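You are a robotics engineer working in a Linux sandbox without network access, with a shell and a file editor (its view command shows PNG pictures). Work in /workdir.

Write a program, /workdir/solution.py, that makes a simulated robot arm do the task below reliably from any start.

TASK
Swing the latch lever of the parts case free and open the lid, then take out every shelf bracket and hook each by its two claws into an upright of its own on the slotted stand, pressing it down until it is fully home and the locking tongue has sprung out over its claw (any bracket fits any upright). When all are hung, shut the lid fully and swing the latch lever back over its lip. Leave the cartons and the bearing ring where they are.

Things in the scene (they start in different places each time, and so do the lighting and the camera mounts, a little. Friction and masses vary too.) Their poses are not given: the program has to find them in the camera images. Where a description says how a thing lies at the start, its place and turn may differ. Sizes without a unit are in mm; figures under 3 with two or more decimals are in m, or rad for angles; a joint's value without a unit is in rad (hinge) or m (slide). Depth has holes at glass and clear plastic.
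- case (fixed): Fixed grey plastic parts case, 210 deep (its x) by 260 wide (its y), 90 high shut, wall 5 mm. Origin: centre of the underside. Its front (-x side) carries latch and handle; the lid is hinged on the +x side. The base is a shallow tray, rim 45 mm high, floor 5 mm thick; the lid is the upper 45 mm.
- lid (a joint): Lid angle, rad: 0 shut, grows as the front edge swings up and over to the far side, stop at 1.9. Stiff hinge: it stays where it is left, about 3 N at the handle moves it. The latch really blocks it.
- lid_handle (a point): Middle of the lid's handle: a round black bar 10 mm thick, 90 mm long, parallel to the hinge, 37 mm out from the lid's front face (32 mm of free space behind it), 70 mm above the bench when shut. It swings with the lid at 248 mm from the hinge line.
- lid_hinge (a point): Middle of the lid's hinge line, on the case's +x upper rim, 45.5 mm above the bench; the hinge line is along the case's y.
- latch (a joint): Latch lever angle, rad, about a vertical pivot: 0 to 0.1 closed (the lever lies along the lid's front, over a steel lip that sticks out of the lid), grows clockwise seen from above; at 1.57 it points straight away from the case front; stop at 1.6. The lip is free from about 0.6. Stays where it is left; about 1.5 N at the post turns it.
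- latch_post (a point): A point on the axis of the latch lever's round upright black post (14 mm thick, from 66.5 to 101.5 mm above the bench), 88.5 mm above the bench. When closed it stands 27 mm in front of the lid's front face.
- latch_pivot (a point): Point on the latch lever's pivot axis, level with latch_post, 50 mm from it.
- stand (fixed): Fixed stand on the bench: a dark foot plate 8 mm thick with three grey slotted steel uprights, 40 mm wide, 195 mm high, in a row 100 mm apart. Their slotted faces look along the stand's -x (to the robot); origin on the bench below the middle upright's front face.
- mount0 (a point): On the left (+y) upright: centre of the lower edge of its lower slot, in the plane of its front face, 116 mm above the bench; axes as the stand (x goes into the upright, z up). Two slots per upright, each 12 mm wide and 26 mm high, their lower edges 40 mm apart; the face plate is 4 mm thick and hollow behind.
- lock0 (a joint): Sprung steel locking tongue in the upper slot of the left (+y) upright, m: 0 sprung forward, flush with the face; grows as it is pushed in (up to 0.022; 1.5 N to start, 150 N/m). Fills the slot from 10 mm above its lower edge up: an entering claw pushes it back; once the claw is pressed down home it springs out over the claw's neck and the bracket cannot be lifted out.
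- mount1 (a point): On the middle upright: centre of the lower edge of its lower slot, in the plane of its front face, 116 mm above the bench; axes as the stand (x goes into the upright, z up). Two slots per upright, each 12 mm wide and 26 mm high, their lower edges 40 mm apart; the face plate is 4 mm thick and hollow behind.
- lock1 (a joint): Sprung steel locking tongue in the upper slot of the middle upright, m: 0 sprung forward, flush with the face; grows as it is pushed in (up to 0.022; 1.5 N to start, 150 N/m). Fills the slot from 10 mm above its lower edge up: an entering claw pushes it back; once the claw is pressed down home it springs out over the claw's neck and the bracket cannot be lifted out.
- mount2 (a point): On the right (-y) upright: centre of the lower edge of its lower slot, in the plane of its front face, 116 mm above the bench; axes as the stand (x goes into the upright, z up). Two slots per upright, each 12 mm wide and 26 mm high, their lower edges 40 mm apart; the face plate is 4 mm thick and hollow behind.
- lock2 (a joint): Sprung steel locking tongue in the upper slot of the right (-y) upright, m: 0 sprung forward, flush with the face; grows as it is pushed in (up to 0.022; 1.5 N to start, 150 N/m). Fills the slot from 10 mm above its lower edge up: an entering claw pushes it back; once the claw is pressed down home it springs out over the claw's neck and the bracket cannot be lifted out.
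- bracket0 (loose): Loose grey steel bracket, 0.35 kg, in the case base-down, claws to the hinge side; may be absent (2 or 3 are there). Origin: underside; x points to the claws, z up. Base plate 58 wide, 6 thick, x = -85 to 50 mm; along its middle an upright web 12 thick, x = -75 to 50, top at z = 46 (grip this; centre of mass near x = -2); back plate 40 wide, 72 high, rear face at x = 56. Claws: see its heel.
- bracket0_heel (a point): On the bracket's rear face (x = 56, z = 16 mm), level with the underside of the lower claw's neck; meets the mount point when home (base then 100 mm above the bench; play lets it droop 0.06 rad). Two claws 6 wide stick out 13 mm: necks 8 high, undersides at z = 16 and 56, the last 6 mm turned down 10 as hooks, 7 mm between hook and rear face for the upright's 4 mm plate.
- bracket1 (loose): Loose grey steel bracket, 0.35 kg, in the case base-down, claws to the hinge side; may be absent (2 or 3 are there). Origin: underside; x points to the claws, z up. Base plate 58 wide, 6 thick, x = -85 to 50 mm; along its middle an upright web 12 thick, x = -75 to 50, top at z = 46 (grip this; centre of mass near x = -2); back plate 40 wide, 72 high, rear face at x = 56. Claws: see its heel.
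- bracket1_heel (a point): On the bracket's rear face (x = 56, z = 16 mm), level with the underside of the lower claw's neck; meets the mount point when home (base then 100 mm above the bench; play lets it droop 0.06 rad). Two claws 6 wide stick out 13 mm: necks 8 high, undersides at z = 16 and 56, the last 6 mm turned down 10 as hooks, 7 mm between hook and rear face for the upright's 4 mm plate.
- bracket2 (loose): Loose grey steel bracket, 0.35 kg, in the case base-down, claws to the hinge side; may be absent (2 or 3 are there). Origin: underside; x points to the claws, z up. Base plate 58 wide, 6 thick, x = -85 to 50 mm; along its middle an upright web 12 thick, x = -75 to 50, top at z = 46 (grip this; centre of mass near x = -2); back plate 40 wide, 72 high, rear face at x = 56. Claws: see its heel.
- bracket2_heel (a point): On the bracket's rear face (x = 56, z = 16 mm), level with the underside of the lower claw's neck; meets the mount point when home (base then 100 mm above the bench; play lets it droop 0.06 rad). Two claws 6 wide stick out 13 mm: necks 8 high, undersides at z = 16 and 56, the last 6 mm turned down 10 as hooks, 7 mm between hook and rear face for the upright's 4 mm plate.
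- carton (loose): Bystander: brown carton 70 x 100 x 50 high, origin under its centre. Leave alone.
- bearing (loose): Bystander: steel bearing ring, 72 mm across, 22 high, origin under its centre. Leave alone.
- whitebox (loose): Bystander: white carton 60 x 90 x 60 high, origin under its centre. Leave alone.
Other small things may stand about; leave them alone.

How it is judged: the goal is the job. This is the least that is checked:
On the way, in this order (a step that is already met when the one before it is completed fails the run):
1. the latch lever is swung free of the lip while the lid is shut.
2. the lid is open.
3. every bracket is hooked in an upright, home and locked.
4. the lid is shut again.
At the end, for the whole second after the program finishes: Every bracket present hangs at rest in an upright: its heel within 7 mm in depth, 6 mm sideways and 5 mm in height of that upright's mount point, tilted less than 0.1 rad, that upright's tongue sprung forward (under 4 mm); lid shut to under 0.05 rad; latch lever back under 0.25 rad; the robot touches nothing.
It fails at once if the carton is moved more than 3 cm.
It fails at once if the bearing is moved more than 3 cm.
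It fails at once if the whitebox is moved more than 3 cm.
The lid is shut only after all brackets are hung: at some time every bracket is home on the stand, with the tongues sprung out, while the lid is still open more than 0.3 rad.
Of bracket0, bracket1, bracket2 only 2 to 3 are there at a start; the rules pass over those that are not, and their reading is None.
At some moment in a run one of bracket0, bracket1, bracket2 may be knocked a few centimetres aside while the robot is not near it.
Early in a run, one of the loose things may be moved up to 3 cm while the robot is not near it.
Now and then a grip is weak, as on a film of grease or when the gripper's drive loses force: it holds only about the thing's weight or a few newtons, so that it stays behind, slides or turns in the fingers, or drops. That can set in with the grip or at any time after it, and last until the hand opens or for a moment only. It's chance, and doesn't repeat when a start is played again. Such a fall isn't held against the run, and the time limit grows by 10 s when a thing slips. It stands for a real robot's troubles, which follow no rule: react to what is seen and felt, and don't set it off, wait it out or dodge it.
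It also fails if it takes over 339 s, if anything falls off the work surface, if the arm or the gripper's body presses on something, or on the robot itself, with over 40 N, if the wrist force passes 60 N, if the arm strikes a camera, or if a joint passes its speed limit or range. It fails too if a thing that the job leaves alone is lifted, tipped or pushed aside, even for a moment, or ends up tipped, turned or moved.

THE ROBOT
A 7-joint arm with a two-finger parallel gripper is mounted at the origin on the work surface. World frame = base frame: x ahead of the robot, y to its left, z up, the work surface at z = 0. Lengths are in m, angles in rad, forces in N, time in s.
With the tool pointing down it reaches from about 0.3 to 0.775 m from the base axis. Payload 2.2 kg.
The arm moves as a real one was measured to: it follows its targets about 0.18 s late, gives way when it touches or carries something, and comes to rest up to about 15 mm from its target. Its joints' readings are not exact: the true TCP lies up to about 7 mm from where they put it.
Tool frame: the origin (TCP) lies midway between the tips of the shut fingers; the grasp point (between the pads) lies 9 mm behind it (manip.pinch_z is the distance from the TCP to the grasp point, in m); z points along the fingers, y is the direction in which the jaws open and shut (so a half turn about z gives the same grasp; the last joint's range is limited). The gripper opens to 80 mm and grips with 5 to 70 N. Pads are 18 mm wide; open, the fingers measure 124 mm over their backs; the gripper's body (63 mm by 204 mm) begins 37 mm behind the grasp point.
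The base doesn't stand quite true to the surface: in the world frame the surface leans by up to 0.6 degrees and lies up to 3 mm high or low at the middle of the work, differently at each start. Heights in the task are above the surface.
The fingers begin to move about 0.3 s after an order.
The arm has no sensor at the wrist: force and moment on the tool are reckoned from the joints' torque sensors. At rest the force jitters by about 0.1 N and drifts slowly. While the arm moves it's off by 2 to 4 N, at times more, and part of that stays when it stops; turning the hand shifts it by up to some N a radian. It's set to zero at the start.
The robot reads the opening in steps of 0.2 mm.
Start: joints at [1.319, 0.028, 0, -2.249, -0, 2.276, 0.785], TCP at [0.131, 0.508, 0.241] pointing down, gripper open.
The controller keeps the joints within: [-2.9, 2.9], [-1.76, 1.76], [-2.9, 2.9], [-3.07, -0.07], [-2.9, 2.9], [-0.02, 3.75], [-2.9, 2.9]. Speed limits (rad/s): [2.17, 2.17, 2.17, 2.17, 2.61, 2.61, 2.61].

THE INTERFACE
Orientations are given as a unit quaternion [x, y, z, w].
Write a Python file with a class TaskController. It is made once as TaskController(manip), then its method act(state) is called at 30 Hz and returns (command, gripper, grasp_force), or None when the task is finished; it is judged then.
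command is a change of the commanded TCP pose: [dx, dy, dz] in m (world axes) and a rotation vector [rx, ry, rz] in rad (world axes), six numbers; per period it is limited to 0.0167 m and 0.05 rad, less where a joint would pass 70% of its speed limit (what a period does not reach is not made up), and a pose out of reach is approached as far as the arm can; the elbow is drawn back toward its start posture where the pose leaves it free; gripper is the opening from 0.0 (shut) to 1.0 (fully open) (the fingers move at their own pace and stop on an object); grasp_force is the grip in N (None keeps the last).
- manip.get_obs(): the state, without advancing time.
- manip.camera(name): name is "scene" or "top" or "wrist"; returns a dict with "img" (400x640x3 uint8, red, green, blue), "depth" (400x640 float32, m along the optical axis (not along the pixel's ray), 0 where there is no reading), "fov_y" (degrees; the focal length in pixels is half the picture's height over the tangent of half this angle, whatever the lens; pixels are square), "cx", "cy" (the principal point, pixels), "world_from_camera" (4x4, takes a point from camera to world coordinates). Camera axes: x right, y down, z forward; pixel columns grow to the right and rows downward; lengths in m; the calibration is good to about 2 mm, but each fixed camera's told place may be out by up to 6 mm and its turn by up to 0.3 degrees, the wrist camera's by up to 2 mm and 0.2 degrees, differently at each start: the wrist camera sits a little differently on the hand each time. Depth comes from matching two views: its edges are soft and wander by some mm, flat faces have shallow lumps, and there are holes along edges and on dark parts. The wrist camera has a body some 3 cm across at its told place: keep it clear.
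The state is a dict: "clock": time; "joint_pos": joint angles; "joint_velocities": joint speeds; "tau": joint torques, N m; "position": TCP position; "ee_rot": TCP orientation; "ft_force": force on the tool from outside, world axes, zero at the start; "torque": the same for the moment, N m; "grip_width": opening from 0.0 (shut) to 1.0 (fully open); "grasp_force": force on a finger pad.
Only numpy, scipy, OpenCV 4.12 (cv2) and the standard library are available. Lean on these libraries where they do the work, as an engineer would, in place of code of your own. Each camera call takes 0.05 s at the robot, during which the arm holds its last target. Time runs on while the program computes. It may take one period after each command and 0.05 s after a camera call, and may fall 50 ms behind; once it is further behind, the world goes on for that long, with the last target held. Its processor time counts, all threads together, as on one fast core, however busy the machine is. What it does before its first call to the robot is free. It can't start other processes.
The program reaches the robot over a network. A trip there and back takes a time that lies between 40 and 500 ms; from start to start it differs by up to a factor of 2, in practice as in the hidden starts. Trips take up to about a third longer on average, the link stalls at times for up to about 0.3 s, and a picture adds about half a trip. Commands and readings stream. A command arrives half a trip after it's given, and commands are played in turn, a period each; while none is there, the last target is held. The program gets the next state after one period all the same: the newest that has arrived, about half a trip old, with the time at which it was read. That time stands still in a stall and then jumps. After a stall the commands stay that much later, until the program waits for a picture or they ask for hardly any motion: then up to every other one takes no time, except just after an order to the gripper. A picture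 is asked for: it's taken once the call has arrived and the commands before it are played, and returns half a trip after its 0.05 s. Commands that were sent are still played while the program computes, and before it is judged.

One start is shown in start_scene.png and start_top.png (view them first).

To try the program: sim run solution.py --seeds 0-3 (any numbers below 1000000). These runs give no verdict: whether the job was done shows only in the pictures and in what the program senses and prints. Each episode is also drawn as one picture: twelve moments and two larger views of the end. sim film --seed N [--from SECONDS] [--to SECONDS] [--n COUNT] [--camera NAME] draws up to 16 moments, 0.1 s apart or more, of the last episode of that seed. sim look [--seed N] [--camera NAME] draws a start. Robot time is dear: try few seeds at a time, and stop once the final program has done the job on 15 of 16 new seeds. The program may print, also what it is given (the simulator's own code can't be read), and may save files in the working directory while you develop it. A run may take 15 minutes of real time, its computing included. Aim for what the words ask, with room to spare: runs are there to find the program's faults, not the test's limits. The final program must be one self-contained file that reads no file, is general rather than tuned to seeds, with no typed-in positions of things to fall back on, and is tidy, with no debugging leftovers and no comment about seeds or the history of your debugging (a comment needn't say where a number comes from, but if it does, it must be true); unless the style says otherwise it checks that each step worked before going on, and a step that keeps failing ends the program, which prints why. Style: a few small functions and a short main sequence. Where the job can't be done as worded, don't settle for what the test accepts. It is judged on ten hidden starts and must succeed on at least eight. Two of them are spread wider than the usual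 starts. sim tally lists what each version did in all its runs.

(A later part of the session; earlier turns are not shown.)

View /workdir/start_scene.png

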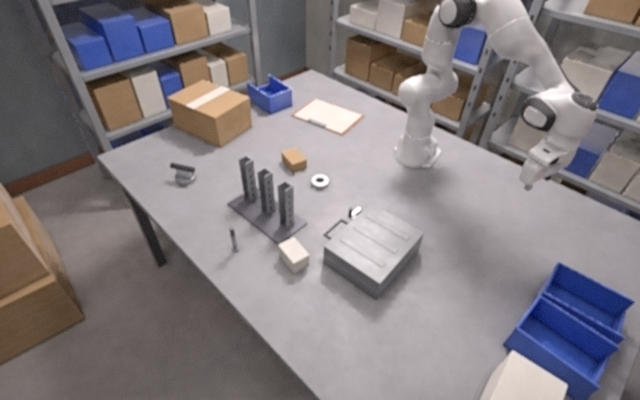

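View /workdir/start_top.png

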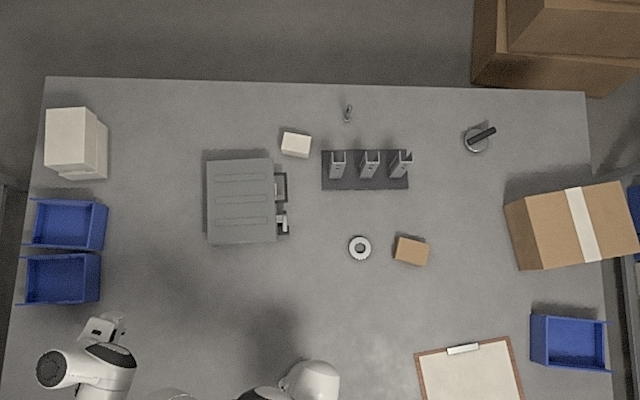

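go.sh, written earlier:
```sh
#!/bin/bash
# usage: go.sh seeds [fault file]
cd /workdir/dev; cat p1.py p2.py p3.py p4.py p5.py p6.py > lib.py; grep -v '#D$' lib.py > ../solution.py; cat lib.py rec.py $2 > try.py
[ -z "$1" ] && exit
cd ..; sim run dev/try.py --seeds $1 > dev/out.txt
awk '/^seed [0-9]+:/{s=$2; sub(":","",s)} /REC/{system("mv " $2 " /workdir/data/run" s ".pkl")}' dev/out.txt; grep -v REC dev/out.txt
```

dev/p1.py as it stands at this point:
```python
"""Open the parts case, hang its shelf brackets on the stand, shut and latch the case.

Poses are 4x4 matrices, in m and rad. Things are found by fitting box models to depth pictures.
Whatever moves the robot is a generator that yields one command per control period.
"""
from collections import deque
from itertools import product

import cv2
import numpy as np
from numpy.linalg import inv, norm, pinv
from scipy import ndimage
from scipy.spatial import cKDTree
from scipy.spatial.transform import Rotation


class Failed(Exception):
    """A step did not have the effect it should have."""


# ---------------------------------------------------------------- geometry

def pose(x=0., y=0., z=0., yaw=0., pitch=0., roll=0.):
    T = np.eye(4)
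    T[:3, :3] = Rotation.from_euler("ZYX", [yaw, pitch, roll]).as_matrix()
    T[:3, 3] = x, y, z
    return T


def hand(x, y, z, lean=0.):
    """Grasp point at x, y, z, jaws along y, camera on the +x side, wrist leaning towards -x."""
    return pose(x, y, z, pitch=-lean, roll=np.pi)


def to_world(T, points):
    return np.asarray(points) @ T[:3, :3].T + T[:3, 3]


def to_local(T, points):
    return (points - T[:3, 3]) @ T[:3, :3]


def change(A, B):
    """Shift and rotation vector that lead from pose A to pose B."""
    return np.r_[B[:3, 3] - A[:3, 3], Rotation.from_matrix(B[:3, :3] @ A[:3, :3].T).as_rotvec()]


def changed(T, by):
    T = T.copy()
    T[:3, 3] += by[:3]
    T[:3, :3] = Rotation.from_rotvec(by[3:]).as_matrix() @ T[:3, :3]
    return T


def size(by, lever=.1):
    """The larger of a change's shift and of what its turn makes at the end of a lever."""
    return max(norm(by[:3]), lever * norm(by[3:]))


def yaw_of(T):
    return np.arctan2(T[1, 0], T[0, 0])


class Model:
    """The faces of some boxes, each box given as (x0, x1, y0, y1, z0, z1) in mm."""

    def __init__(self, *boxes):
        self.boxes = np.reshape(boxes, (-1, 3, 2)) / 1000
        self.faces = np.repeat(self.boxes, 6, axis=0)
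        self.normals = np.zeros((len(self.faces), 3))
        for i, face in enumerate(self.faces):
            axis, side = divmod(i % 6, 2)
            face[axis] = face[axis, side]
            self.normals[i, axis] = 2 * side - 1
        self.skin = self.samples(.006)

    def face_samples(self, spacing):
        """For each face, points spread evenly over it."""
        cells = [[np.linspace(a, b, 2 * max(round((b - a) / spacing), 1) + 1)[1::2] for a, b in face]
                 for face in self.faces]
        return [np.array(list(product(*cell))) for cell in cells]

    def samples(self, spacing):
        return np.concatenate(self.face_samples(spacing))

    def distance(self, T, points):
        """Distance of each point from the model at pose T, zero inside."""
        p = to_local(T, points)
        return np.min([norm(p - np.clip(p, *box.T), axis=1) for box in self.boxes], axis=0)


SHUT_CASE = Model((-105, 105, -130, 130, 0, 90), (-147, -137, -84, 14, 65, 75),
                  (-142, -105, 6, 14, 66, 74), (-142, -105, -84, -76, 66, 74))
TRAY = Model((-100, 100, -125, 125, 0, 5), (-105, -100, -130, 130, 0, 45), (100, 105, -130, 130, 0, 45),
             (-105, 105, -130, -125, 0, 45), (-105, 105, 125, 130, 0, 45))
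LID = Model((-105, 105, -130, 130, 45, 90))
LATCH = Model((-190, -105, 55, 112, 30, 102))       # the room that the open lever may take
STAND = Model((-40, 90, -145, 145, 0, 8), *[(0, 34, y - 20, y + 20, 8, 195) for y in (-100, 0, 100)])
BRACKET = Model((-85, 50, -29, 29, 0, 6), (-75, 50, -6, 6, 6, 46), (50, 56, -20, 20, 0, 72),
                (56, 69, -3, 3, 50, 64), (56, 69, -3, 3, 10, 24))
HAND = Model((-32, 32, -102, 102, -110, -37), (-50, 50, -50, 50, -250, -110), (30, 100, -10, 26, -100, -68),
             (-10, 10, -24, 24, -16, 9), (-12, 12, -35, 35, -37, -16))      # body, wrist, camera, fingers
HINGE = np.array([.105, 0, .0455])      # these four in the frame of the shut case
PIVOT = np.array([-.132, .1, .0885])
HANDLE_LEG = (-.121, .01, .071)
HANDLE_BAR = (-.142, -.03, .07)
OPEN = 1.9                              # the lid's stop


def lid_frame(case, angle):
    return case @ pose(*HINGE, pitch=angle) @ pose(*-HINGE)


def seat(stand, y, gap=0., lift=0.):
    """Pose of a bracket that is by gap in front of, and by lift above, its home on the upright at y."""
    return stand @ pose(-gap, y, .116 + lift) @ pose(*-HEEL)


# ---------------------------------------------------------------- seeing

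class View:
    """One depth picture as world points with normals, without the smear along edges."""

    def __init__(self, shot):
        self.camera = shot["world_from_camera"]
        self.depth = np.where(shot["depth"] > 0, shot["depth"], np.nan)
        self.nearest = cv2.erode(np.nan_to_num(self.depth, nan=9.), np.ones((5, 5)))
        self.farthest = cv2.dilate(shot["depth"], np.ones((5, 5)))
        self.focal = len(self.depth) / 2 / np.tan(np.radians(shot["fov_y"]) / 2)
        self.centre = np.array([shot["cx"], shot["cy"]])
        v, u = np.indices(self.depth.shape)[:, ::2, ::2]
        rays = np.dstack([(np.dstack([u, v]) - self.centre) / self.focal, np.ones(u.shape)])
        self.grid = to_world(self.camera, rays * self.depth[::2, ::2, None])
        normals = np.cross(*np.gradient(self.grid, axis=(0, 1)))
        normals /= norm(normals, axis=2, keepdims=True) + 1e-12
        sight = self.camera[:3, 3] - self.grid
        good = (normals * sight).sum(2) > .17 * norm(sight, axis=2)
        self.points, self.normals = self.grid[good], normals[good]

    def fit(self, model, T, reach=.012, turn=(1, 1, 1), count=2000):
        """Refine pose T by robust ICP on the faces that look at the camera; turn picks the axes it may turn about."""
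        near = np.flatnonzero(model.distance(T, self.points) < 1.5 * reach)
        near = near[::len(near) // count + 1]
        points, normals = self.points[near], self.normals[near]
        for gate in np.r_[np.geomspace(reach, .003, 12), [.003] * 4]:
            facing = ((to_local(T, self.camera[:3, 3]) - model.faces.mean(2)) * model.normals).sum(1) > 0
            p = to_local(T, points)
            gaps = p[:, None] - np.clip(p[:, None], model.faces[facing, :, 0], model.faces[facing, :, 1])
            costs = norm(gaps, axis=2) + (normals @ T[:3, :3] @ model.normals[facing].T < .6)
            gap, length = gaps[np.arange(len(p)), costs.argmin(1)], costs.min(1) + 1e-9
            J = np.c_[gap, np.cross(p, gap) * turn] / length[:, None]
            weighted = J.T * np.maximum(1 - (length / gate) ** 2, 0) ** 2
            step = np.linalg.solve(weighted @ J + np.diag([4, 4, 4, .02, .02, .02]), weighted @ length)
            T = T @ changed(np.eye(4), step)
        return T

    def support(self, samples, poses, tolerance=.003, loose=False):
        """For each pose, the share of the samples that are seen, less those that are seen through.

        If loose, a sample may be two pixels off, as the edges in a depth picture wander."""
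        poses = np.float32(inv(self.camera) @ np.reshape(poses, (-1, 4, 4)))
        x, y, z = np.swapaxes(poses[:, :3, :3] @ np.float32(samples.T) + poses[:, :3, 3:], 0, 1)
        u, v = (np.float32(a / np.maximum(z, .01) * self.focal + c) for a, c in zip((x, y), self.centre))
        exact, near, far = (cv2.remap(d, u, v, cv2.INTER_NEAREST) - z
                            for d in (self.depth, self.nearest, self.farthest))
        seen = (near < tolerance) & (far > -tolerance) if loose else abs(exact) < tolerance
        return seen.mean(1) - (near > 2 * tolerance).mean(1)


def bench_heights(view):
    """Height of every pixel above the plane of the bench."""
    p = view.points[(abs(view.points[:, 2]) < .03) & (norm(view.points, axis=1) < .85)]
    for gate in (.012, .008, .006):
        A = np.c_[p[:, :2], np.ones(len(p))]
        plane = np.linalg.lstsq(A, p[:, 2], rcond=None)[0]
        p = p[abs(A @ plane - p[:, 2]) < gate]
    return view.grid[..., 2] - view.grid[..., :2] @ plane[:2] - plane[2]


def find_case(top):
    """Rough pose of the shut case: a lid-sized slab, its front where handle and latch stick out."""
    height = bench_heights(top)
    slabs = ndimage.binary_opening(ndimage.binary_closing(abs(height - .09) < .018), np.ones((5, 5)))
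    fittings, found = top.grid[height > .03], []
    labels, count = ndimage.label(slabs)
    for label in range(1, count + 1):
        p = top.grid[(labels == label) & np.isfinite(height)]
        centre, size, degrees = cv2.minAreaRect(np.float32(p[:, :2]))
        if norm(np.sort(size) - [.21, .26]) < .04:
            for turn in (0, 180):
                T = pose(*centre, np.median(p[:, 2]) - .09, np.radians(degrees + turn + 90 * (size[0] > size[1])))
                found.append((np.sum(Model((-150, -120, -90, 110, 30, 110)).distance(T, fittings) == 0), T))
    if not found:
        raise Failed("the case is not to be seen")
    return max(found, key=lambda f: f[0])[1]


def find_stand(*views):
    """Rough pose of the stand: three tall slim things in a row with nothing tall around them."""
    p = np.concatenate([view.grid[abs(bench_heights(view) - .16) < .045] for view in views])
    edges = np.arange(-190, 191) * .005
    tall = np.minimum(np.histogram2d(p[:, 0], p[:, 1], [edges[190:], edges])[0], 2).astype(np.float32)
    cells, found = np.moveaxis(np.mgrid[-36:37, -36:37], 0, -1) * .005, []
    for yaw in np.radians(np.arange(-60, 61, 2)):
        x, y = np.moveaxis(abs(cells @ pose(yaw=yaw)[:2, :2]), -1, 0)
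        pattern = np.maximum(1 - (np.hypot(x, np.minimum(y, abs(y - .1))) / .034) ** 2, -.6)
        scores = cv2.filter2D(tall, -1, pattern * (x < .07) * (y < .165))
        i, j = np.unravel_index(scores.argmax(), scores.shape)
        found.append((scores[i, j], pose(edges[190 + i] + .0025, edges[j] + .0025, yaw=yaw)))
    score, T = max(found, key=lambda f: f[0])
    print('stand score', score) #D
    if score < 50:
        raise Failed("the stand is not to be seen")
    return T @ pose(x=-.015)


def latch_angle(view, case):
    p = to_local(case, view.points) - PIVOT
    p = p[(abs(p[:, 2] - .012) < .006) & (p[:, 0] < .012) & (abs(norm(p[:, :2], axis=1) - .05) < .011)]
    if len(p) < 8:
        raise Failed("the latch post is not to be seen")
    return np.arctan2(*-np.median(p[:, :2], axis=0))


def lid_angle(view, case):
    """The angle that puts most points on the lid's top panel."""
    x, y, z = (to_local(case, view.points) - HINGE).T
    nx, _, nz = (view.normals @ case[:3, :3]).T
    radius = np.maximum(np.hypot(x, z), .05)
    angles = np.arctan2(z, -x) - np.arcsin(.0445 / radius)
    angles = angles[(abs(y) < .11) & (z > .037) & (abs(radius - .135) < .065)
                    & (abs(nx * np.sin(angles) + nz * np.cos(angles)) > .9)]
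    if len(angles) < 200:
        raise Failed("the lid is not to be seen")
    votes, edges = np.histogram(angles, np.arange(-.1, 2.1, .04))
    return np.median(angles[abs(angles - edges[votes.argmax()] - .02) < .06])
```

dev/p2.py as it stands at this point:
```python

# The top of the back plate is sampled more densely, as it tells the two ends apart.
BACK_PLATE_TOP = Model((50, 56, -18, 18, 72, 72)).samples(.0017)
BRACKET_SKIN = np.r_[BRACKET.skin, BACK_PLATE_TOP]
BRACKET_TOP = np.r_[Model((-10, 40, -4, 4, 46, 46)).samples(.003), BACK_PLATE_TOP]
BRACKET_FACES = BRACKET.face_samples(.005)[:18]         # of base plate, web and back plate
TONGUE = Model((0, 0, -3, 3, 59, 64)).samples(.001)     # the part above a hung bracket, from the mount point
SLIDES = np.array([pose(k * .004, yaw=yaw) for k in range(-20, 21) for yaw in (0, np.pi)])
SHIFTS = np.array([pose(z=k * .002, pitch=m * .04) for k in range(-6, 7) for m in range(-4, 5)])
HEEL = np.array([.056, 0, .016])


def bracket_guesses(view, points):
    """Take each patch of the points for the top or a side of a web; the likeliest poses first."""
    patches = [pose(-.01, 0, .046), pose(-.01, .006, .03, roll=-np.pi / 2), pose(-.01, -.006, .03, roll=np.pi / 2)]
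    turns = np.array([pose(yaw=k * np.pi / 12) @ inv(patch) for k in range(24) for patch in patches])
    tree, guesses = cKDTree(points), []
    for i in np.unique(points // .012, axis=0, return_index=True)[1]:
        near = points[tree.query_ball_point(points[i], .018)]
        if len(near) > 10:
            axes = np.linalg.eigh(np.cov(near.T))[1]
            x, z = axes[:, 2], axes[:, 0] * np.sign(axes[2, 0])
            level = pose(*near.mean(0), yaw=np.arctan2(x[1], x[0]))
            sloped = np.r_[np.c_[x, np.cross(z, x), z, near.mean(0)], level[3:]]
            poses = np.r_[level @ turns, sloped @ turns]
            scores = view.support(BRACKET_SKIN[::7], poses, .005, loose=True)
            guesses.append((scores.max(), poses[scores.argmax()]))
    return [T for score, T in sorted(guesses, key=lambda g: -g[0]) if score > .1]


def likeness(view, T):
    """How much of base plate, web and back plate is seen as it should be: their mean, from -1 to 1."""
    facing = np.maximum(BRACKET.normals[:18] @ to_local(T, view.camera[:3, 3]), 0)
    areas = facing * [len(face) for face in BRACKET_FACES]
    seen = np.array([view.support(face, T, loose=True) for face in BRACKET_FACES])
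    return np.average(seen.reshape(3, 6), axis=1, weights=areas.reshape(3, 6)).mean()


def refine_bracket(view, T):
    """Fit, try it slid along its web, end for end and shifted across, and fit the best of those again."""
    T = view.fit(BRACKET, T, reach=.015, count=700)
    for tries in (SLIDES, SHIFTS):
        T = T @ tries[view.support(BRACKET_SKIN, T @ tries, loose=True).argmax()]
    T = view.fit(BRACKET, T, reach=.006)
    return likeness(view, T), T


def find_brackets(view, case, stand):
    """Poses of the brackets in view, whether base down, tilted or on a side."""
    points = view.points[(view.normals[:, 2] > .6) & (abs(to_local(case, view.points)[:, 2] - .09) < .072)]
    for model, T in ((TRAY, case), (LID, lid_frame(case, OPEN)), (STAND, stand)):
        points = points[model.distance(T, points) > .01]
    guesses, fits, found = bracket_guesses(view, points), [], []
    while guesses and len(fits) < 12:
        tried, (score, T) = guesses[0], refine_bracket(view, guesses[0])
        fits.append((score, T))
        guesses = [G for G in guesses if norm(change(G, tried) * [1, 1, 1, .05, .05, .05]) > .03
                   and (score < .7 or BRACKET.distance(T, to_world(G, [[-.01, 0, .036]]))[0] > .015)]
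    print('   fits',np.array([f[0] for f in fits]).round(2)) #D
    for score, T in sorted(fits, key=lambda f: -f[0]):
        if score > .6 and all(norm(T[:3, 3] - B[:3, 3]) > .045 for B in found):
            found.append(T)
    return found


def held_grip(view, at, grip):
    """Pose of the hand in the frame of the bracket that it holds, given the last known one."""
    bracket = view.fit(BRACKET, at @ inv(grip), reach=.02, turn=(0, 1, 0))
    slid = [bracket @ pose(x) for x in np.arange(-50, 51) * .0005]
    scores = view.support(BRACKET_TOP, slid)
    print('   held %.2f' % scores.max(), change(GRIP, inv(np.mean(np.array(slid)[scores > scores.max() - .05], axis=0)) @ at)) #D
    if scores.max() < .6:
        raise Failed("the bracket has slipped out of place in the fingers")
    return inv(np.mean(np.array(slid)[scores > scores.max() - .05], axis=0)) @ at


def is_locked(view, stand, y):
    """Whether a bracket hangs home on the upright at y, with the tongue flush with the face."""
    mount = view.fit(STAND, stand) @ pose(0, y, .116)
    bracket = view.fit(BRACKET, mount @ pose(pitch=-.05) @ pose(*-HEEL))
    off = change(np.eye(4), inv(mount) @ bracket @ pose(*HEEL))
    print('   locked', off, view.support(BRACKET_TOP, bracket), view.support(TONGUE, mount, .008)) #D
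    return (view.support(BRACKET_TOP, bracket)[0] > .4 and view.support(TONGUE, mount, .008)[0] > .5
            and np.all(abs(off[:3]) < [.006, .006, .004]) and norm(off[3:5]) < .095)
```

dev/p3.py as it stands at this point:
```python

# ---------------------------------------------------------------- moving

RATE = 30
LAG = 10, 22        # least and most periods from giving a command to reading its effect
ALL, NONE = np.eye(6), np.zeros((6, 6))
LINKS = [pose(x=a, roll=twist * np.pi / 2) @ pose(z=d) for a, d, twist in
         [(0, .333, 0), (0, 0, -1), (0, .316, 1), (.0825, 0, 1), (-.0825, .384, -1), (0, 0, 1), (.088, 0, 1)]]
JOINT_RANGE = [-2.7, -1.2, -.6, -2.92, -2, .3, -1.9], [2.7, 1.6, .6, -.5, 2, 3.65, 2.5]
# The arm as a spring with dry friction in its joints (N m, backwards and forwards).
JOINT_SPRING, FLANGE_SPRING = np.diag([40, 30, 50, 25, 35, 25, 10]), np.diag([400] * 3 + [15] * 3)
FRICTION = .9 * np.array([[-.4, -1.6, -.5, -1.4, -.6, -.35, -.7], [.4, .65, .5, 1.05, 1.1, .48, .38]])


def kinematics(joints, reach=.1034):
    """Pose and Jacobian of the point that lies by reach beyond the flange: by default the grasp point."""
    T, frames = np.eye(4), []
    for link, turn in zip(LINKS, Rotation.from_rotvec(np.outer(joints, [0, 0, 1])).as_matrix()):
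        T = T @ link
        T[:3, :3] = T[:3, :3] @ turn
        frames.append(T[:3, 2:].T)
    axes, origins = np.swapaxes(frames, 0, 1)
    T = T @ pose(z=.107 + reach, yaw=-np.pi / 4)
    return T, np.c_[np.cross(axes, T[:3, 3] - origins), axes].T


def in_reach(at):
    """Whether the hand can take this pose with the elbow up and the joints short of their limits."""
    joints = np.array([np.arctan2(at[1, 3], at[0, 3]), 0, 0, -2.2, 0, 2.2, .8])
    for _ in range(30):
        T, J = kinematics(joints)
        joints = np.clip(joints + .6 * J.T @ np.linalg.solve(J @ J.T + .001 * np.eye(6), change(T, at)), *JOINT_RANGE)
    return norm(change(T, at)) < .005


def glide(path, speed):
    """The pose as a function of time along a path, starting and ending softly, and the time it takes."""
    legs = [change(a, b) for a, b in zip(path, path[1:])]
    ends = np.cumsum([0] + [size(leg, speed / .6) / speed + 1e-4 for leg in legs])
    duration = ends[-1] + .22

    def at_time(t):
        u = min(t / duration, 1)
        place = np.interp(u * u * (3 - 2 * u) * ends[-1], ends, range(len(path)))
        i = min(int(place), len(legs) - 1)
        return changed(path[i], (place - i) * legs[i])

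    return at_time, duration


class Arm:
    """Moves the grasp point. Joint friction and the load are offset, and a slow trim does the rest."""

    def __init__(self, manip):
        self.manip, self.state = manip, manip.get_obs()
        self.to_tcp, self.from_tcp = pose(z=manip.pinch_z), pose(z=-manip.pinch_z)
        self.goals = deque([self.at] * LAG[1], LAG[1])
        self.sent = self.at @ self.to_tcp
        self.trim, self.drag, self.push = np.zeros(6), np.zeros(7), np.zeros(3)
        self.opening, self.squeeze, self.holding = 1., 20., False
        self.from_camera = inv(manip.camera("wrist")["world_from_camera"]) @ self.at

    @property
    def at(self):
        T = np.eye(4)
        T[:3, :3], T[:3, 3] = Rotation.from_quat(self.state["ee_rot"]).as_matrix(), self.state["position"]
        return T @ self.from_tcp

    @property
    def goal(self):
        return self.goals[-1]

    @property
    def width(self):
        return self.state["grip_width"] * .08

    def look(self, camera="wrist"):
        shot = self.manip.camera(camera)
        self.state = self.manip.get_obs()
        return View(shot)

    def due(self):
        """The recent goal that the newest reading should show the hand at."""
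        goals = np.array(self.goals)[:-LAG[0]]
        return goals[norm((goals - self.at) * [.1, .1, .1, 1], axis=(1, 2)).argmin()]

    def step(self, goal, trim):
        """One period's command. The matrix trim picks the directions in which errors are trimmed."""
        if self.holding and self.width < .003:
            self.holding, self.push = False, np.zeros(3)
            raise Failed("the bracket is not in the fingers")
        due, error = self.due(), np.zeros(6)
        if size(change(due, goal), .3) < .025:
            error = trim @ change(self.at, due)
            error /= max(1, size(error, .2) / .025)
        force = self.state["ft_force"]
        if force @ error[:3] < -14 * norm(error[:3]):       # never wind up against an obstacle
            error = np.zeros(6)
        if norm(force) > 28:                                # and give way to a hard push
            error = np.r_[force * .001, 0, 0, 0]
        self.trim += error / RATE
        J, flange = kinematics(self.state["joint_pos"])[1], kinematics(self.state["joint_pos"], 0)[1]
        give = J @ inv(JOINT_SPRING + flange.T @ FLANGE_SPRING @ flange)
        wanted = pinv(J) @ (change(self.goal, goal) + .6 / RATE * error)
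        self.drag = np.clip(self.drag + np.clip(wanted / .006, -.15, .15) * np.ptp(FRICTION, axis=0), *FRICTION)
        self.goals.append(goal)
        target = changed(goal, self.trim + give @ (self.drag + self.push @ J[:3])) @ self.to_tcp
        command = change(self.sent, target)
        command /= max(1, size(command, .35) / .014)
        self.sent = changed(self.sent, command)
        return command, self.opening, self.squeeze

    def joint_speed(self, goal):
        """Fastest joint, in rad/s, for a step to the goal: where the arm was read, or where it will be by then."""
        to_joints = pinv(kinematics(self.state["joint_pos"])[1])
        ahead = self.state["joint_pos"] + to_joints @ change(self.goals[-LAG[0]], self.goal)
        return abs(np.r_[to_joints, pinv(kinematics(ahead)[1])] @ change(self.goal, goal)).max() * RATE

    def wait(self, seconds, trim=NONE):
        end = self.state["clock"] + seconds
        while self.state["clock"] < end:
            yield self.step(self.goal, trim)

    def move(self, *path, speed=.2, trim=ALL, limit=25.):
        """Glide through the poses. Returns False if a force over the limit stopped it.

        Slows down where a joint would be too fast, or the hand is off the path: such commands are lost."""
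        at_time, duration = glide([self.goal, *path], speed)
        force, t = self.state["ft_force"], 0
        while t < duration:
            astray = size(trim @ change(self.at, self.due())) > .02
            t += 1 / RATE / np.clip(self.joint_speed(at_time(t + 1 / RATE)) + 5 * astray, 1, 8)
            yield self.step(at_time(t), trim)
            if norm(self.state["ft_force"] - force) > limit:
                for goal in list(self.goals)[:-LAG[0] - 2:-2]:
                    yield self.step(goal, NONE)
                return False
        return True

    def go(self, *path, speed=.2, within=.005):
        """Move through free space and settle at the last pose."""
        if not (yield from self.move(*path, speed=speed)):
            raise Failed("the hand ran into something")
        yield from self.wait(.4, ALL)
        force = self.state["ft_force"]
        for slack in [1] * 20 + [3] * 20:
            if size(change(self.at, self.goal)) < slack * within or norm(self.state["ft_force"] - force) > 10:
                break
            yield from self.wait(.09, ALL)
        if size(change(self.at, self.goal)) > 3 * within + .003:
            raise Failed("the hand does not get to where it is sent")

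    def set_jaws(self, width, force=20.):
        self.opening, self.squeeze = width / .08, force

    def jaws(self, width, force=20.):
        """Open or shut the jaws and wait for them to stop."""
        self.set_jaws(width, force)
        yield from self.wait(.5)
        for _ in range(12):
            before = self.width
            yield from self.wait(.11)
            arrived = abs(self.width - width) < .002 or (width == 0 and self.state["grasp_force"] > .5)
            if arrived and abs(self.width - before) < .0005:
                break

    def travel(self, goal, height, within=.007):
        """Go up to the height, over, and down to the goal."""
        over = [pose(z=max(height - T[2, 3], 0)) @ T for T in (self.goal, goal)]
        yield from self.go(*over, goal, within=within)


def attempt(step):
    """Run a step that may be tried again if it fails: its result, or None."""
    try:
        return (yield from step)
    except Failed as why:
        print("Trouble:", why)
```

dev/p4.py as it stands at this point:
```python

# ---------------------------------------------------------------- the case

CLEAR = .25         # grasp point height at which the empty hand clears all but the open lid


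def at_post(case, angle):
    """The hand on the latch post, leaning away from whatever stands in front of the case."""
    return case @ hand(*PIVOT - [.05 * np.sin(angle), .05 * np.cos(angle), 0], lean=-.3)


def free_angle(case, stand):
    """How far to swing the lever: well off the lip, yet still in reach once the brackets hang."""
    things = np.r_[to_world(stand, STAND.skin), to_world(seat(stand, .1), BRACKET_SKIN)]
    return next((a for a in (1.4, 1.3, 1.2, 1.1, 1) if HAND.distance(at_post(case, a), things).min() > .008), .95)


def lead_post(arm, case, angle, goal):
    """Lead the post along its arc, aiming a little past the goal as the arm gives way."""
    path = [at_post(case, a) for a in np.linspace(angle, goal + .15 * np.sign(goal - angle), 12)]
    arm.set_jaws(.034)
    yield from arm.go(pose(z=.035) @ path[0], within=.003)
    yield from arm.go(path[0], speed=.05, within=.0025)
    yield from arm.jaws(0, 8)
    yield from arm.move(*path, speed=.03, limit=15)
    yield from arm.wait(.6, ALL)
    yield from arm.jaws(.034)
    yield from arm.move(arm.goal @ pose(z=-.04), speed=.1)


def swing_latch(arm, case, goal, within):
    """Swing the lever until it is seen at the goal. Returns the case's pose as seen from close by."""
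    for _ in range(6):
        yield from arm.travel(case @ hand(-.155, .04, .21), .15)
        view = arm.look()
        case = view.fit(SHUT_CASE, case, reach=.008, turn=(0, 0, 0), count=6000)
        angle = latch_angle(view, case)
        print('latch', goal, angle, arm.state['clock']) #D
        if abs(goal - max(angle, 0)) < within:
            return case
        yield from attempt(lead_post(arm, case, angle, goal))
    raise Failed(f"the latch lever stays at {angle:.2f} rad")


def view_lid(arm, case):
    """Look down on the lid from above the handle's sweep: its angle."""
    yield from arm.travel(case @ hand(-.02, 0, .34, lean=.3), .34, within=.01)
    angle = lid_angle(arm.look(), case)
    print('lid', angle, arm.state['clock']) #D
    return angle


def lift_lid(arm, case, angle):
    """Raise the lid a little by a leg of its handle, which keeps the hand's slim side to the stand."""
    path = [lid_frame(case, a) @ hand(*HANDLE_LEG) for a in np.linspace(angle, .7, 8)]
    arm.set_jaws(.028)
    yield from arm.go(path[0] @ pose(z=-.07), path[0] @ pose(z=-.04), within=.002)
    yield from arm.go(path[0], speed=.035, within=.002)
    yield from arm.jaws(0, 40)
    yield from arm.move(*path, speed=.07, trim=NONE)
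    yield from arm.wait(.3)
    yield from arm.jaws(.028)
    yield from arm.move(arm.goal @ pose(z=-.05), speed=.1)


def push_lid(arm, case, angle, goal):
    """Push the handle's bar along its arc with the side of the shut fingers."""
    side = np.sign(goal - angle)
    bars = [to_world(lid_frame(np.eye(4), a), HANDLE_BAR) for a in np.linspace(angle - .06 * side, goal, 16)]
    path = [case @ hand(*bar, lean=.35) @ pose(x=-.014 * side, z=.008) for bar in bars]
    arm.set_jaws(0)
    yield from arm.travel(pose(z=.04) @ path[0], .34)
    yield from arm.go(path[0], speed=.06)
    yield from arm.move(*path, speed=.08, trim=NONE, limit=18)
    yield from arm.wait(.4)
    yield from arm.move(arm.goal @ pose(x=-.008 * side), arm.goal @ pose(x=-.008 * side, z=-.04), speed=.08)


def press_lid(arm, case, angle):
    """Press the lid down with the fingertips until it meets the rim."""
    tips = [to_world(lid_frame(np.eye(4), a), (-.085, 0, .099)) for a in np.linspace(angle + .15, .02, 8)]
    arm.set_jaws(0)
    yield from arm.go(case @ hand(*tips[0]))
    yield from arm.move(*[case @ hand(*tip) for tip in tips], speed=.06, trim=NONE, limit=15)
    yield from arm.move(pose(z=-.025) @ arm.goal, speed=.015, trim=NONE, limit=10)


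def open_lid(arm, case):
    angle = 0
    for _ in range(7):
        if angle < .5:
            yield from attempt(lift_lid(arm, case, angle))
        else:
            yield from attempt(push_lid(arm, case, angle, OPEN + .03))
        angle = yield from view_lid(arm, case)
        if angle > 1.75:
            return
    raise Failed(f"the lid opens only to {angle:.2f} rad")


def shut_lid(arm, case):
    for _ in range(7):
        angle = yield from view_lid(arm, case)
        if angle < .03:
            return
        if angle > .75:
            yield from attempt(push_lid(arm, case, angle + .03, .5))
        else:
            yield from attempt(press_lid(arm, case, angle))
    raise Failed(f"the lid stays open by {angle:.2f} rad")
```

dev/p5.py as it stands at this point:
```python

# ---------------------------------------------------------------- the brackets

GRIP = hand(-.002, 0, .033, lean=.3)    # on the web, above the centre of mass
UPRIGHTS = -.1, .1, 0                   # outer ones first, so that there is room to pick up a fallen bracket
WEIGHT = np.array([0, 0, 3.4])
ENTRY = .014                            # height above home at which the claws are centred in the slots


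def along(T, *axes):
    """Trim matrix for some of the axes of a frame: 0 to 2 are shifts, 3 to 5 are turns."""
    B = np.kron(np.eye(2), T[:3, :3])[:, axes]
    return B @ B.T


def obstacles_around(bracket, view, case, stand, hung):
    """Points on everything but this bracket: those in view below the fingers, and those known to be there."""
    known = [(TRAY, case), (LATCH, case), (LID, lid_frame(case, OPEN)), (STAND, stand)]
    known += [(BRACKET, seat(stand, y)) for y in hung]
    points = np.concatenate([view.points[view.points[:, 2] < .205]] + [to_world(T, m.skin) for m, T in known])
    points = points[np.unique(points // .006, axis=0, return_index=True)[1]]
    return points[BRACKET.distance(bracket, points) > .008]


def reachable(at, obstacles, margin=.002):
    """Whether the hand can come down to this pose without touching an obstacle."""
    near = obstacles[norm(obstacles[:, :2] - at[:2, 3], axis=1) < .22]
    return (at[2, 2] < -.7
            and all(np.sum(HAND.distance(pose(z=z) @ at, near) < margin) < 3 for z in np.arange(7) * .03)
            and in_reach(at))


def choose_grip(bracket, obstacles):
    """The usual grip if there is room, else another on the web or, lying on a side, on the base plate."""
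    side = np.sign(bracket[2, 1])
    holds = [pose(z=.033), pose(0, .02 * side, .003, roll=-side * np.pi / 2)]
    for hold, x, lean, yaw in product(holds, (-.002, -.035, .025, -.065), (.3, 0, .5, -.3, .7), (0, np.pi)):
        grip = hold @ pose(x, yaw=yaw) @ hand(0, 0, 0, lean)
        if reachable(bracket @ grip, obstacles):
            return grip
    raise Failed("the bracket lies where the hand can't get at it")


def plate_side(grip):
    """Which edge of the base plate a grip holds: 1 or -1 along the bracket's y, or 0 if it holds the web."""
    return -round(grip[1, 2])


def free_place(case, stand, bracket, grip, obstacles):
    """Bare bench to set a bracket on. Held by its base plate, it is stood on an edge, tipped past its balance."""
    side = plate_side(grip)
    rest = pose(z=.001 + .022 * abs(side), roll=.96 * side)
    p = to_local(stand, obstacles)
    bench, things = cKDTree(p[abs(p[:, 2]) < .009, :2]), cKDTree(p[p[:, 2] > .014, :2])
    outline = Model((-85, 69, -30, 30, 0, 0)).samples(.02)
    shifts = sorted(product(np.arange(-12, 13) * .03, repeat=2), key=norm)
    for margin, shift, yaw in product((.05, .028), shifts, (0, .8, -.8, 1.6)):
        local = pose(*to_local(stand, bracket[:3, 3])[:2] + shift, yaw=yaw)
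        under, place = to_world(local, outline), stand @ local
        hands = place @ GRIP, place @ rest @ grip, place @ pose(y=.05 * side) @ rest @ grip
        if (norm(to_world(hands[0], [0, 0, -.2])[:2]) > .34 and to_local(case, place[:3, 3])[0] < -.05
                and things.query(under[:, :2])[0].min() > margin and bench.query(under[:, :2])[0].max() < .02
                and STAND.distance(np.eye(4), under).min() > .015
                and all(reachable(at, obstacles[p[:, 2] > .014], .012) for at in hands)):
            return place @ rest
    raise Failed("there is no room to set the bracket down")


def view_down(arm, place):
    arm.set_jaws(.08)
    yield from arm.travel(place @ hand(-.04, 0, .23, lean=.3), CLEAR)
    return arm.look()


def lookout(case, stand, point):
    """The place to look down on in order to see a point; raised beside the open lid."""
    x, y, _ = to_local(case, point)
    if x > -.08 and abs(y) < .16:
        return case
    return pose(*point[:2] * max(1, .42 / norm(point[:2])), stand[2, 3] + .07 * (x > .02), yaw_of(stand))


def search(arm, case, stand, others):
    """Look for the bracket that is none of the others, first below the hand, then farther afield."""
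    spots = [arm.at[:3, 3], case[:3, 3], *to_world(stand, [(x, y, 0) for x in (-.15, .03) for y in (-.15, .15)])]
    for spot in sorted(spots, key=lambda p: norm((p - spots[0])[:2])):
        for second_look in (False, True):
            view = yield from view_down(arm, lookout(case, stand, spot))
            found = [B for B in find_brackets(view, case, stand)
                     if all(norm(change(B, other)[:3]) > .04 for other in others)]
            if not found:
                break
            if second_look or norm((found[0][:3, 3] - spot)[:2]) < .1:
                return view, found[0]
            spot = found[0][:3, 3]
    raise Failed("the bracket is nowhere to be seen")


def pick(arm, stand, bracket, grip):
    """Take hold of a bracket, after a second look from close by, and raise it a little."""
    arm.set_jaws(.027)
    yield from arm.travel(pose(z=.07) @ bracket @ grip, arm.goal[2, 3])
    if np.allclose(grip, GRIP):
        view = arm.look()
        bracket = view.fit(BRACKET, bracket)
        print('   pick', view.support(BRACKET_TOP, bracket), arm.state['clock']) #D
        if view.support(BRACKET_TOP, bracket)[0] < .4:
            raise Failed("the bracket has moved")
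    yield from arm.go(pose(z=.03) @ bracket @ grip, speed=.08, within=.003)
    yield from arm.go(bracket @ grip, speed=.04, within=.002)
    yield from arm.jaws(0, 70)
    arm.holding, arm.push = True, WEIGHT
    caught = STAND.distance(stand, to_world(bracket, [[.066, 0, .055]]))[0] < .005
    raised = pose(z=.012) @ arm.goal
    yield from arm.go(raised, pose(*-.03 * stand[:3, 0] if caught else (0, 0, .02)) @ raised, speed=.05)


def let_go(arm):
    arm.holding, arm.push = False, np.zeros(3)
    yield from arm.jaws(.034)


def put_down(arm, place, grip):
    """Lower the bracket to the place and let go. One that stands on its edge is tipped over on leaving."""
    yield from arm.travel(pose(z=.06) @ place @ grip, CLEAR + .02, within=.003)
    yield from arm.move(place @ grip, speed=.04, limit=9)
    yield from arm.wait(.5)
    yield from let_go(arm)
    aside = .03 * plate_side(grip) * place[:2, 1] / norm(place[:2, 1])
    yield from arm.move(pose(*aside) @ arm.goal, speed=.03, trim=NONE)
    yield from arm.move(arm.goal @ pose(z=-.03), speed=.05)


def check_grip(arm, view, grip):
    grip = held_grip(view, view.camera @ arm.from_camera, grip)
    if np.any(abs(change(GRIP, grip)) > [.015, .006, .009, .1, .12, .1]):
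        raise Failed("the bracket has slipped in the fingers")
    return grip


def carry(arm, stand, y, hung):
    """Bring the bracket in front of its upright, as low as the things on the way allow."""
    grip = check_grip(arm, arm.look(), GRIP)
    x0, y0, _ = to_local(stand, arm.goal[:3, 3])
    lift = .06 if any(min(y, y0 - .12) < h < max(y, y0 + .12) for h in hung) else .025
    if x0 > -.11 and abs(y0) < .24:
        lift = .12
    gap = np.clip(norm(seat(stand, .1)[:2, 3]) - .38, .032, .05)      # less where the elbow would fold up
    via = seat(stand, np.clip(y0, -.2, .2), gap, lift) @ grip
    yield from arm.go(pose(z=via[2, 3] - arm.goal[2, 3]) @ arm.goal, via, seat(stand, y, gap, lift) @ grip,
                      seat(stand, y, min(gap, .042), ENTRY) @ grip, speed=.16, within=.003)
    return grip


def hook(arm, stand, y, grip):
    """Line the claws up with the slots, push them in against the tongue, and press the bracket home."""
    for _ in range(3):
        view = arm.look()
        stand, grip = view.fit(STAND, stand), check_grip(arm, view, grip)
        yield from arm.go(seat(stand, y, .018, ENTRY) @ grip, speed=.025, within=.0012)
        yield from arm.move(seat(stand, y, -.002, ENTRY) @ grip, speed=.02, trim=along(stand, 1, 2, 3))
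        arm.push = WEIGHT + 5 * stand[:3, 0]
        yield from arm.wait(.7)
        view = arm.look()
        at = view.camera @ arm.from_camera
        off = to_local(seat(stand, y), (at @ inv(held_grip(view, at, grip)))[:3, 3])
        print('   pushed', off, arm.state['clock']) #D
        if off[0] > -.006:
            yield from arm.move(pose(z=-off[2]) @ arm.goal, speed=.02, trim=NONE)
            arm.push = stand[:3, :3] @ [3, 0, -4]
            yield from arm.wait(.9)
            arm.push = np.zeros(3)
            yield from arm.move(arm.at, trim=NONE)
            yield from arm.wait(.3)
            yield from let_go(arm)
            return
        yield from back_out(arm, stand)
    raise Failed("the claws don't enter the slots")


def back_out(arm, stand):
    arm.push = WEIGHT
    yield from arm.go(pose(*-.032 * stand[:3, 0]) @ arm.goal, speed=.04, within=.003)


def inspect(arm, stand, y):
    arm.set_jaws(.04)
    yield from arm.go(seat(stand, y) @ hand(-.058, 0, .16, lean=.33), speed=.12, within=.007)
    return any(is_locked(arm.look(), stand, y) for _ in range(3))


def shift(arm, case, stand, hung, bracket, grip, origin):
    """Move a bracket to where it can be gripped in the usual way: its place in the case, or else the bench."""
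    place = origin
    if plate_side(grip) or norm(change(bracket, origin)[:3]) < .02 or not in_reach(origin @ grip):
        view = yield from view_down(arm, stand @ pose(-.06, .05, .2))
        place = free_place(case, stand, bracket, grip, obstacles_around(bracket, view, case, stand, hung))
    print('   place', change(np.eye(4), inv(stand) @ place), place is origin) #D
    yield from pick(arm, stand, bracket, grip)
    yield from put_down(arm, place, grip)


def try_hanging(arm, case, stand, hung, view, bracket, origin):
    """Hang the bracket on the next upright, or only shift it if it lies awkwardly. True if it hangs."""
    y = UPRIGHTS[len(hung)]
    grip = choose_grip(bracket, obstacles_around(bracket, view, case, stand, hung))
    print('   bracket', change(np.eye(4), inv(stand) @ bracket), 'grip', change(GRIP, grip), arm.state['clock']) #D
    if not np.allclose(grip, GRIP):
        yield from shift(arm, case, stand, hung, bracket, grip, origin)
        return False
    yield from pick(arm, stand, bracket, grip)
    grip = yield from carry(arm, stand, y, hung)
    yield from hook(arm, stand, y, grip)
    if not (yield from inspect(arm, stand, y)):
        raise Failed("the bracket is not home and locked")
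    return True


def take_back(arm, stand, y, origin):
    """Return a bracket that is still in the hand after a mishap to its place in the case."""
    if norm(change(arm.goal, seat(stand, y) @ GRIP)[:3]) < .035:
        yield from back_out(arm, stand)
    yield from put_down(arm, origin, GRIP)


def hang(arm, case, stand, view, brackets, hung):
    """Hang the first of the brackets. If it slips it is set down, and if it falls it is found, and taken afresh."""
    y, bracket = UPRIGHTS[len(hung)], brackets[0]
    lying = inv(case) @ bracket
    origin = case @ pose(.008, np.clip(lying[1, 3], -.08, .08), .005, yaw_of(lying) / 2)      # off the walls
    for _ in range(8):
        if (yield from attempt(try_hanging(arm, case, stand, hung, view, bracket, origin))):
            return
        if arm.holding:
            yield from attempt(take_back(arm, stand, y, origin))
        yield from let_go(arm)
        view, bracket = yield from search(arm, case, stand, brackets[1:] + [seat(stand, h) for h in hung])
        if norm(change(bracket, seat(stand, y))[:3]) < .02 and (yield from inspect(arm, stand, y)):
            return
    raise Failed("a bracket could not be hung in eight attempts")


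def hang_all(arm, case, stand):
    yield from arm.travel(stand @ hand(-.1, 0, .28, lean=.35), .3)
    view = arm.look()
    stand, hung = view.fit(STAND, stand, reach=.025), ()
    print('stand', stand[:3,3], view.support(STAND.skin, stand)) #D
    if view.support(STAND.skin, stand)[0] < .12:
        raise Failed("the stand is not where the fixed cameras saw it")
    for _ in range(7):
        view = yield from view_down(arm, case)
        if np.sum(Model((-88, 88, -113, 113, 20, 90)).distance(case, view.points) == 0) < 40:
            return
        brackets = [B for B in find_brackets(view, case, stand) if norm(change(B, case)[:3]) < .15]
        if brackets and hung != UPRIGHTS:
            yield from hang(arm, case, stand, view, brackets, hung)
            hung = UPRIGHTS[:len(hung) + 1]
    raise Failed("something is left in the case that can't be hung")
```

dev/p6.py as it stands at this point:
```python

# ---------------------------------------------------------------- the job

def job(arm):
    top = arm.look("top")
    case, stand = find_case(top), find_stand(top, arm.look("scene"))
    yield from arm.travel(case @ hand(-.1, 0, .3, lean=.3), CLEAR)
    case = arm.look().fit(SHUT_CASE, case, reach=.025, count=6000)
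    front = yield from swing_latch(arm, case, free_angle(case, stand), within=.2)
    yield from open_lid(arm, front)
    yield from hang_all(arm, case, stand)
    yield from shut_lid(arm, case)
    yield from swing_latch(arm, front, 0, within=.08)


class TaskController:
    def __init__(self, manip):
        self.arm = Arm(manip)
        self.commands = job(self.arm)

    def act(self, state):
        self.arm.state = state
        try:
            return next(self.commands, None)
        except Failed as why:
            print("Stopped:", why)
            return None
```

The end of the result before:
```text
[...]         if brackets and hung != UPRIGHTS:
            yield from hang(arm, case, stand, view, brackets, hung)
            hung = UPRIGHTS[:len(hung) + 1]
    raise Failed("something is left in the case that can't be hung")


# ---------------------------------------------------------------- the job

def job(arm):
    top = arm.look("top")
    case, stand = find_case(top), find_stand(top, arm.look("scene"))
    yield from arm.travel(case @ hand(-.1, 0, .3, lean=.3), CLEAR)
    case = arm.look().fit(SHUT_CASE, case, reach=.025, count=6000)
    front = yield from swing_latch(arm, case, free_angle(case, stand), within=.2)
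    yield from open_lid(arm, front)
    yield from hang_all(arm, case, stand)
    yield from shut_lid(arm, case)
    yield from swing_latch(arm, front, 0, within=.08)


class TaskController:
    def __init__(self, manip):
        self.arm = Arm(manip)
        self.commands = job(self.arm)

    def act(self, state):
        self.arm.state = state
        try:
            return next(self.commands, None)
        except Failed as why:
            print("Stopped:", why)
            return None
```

```bash
cd /workdir/dev; python3 - <<'E'
def cut(s,a,b,new): i=s.index(a);j=s.index(b,i) if b else len(s);return s[:i]+new+s[j:]
s=open('p1.py').read()
s=s.replace("centre, size, degrees","centre, sides, degrees").replace("np.sort(size)","np.sort(sides)").replace("(size[0] > size[1])","(sides[0] > sides[1])")
s=s.replace("-84, -76, 66, 74))","-84, -76, 66, 74))    # body, handle bar and legs").replace("-3, 3, 10, 24))","-3, 3, 10, 24))       # base plate, web, back plate, claws")
s=s.replace("OPEN = 1.9 ","HEEL = np.array([.056, 0, .016])        # in the frame of a bracket\nOPEN = 1.9 ")
s=s.replace("def latch_angle(view, case):\n",'def latch_angle(view, case):\n    """Bearing of the top of the post from the pivot."""\n')
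open('p1.py','w').write(s)
s=open('p2.py').read().replace("HEEL = np.array([.056, 0, .016])\n","")
s=s.replace("def held_grip",'''def other_than(brackets, known):
    """The brackets that are left when each known one has claimed the nearest."""
    for T in known:
        gaps = [norm(B[:3, 3] - T[:3, 3]) for B in brackets]
        brackets = [B for B, gap in zip(brackets, gaps) if gap > min(.055, *gaps)]
    return brackets


def held_grip''')
open('p2.py','w').write(s)
s=open('p3.py').read()
s=s.replace("JOINT_RANGE =","# Joint ranges for planning: inside the robot's own, with the elbow up.\nJOINT_RANGE =").replace("ALL, NONE = np.eye(6), np.zeros((6, 6))","ALL, NONE = np.eye(6), np.zeros((6, 6))     # trim matrices")
open('p3.py','w').write(s)
s=open('p4.py').read()
s=cut(s,"    angle = lid_angle(arm.look(), case)","def lift_lid","    return lid_angle(arm.look(), case)\n\n\n").replace("        angle = yield from view_lid(arm, case)\n","        angle = yield from view_lid(arm, case)\n        print('lid', angle, arm.state['clock']) #D\n")
open('p4.py','w').write(s)
s=open('p5.py').read()
s=cut(s,"            found = [B for B in find_brackets","            if not found","            found = other_than(find_brackets(view, case, stand), others)\n")
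s=cut(s,"def hook","def inspect",'''def push_in(arm, stand, y, grip):
    """Push the claws into the slots, against the tongue. Returns where the bracket then is, from its home."""
    yield from arm.go(seat(stand, y, .018, ENTRY) @ grip, speed=.025, within=.0012)
    yield from arm.move(seat(stand, y, -.002, ENTRY) @ grip, speed=.02, trim=along(stand, 1, 2, 3))
    arm.push = WEIGHT + 5 * stand[:3, 0]
    yield from arm.wait(.7)
    view = arm.look()
    at = view.camera @ arm.from_camera
    return to_local(seat(stand, y), (at @ inv(held_grip(view, at, grip)))[:3, 3])


def press_home(arm, stand, height):
    """Lower the bracket by its height above home, press on it, ease off and let go."""
    yield from arm.move(pose(z=-height) @ arm.goal, speed=.02, trim=NONE)
    arm.push = stand[:3, :3] @ [3, 0, -4]
    yield from arm.wait(.9)
    arm.push = np.zeros(3)
    yield from arm.move(arm.at, trim=NONE)
    yield from arm.wait(.3)
    yield from let_go(arm)


def back_out(arm, stand):
    arm.push = WEIGHT
    yield from arm.go(pose(*-.032 * stand[:3, 0]) @ arm.goal, speed=.04, within=.003)


def hook(arm, stand, y, grip):
    """Aim by one picture of both bracket and stand, and press down only once the claws are in."""
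    for _ in range(3):
        view = arm.look()
        stand, grip = view.fit(STAND, stand), check_grip(arm, view, grip)
        depth, _, height = yield from push_in(arm, stand, y, grip)
        print('   pushed', depth, _, height, arm.state['clock']) #D
        if depth > -.006:
            return (yield from press_home(arm, stand, height))
        yield from back_out(arm, stand)
    raise Failed("the claws don't enter the slots")


''')
s=s.replace("    if x0 > -.11 and abs(y0) < .24:\n","    if x0 > -.11 and abs(y0) < .24:                                   # picked up close to the uprights\n")
s=s.replace('''and raise it a little."""''','''and raise it free of what it rests on."""''')
open('p5.py','w').write(s)
s=open('p6.py').read().replace("within=.2","within=.17").replace("within=.08)\n",'within=.1)\n    print("Done: the brackets hang locked, and the case is shut and latched.")\n')
open('p6.py','w').write(s)
E
cat > fault4.py <<'E'

import random as _r
_R=_r.Random(_t.time_ns())
_pi,_ph=push_in,press_home;_n=[0,0]
def push_in(arm,stand,y,grip):
    _n[0]+=1
    if _n[0]==1: print('INJECT miss'); y+=.006
    return (yield from _pi(arm,stand,y,grip))
def press_home(arm,stand,h):
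    _n[1]+=1
    if _n[1]>2: return (yield from _ph(arm,stand,h))
    d=_R.uniform(.003,.009);print('INJECT half',d)
    yield from arm.move(pose(z=-d)@arm.goal,speed=.02,trim=NONE); yield from arm.wait(.7); yield from let_go(arm)
_F={}
def FAULT(s,st,names,r):
    fn=[n.split(':')[0] for n in names]
    for k,dt in (('lead_post',1.8),('lift_lid',2.2)):
        if k in fn and r[1]==0:
            t0=_F.setdefault(k,st['clock'])
            if dt<st['clock']-t0<6: return r[0],.3,r[2]
    return r
E
./go.sh 19-21 fault4.py | grep -vE "held 0.[789]|pick .0.[5-9]|stand |fits"
```

```text
seed 19: ran (143.29 s, 5.73 s of it while the program computed)
  peaks (forces smoothed over 0.04 s; joint_speed as a share of its limit): {'wrist_N': 14.7, 'joint_speed': 0.43}
  printed:
    latch 1.4 0.028455987859396972 6.575
    latch 1.4 0.30770149304043026 18.5417
    latch 1.4 1.371112660245817 28.3833
    lid 0.436204821428656 41.625
    lid 0.6787338364996212 53.4167
    lid 1.8587640930678169 64.1417
       bracket [-0.1257  0.4161  0.0097 -0.0009 -0.0121  1.1203] grip [0. 0. 0. 0. 0. 0.] 69.875
    INJECT miss
       pushed -0.012686560214321433 -0.0006683247323237424 0.012359826068212811 87.1917
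       pushed 0.0005616595323359617 0.0003454669110619798 0.014144839440617266 94.675
    INJECT half 0.004903291017143241
       locked [-0.0005  0.0015  0.0001  0.0163 -0.059  -0.0144] [0.8306] [0.9878]
       bracket [-0.0516  0.3835  0.0098  0.0012 -0.0114  1.1551] grip [0. 0. 0. 0. 0. 0.] 102.2
       pushed 0.0009302690613449177 -0.0010899930137216074 0.014082939666117905 117.8583
    INJECT half 0.003320541968146308
       locked [-0.0009 -0.0003  0.0034  0.0057 -0.0628 -0.0149] [0.8639] [0.1098]
       locked [-0.0011  0.0014  0.0033  0.0023 -0.0633  0.0332] [0.85] [-0.0976]
       locked [-0.0013  0.001   0.0034  0.001  -0.0637  0.0365] [0.9167] [-0.0488]
    Trouble: the bracket is not home and locked
    Stopped: the bracket is nowhere to be seen
seed 20: ran (162.62 s, 1.79 s of it while the program computed)
  peaks (forces smoothed over 0.04 s; joint_speed as a share of its limit): {'wrist_N': 12.29, 'joint_speed': 0.4}
  printed:
    latch 1.4 -0.027913722715450326 7.075
    latch 1.4 0.2643208590361957 17.9583
    latch 1.4 1.33322438799279 30.0333
    lid 0.356408367482291 43.5
    lid 0.6667012425312131 57.2
    lid 1.8216369111491808 67.9417
       bracket [ 0.2016  0.3989  0.0123 -0.003  -0.0063  1.3522] grip [0. 0. 0. 0. 0. 0.] 74.7
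    INJECT miss
       pushed 0.0009720432869468151 -0.002212658752809209 0.014219843840407026 93.075
    INJECT half 0.00671674760635523
       locked [-0.001   0.0044 -0.0002  0.0088 -0.0576 -0.0038] [0.7444] [0.9512]
       bracket [ 0.1204  0.4031  0.0112 -0.0105 -0.0076  1.4595] grip [0. 0. 0. 0. 0. 0.] 101.1417
       pushed 0.0007756889859070512 -0.000588688370826837 0.013584418332250167 118.8333
    INJECT half 0.0036670630099374176
       locked [-0.0013 -0.002  -0.0003  0.0049 -0.0546 -0.0232] [0.9056] [1.]
    lid 1.8759128955632456 128.2083
    lid 0.51301264882334 139.7917
    lid 0.016849335423969714 148.0833
    latch 0 1.339092688944722 149.975
    latch 0 -0.08651412193706999 161.175
    Done: the brackets hang locked, and the case is shut and latched.
seed 21: ran (166.13 s, 1.85 s of it while the program computed)
  peaks (forces smoothed over 0.04 s; joint_speed as a share of its limit): {'wrist_N': 15.5, 'joint_speed': 0.48}
  printed:
    latch 1.4 -0.016189508676599036 7.1667
    latch 1.4 0.23022397898811142 18.325
    latch 1.4 1.2952951124190557 28.35
    lid 0.4125859806323821 40.1917
    lid 0.6688285904554941 53.2083
    lid 1.82825606545996 63.9667
       bracket [-0.0783  0.3691  0.0097  0.0064 -0.0021  1.344 ] grip [0. 0. 0. 0. 0. 0.] 70.9333
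    INJECT miss
       pushed -0.013154453487164987 -0.000932282899364222 0.012008529481569562 88.4083
       pushed 0.0003753580715169591 -0.0007651974580282723 0.014304197053751485 96.075
    INJECT half 0.00831026783809672
       locked [-0.0012  0.0009 -0.0003 -0.0083 -0.0556 -0.0069] [0.8222] [1.]
       bracket [-0.0159  0.3449  0.0099  0.005  -0.0045  1.3687] grip [0. 0. 0. 0. 0. 0.] 104.0667
       pushed 0.00043391160193973253 -0.00016524455882267354 0.014154238836613122 120.425
    INJECT half 0.008828869417014395
       locked [-0.0012 -0.0011 -0.0002 -0.0044 -0.0554  0.0202] [0.8861] [0.9756]
    lid 1.8770654401521798 130.075
    lid 0.5161137799184443 141.55
    lid 0.011825118514890154 150.5167
    latch 0 1.310000828297193 152.4417
    latch 0 -0.035696378176681136 164.6833
    Done: the brackets hang locked, and the case is shut and latched.
seed 19 drawn, picture: /workdir/pics/film_120_19.png
seed 20 drawn, picture: /workdir/pics/film_120_20.png
seed 21 drawn, picture: /workdir/pics/film_120_21.png
3 run
```

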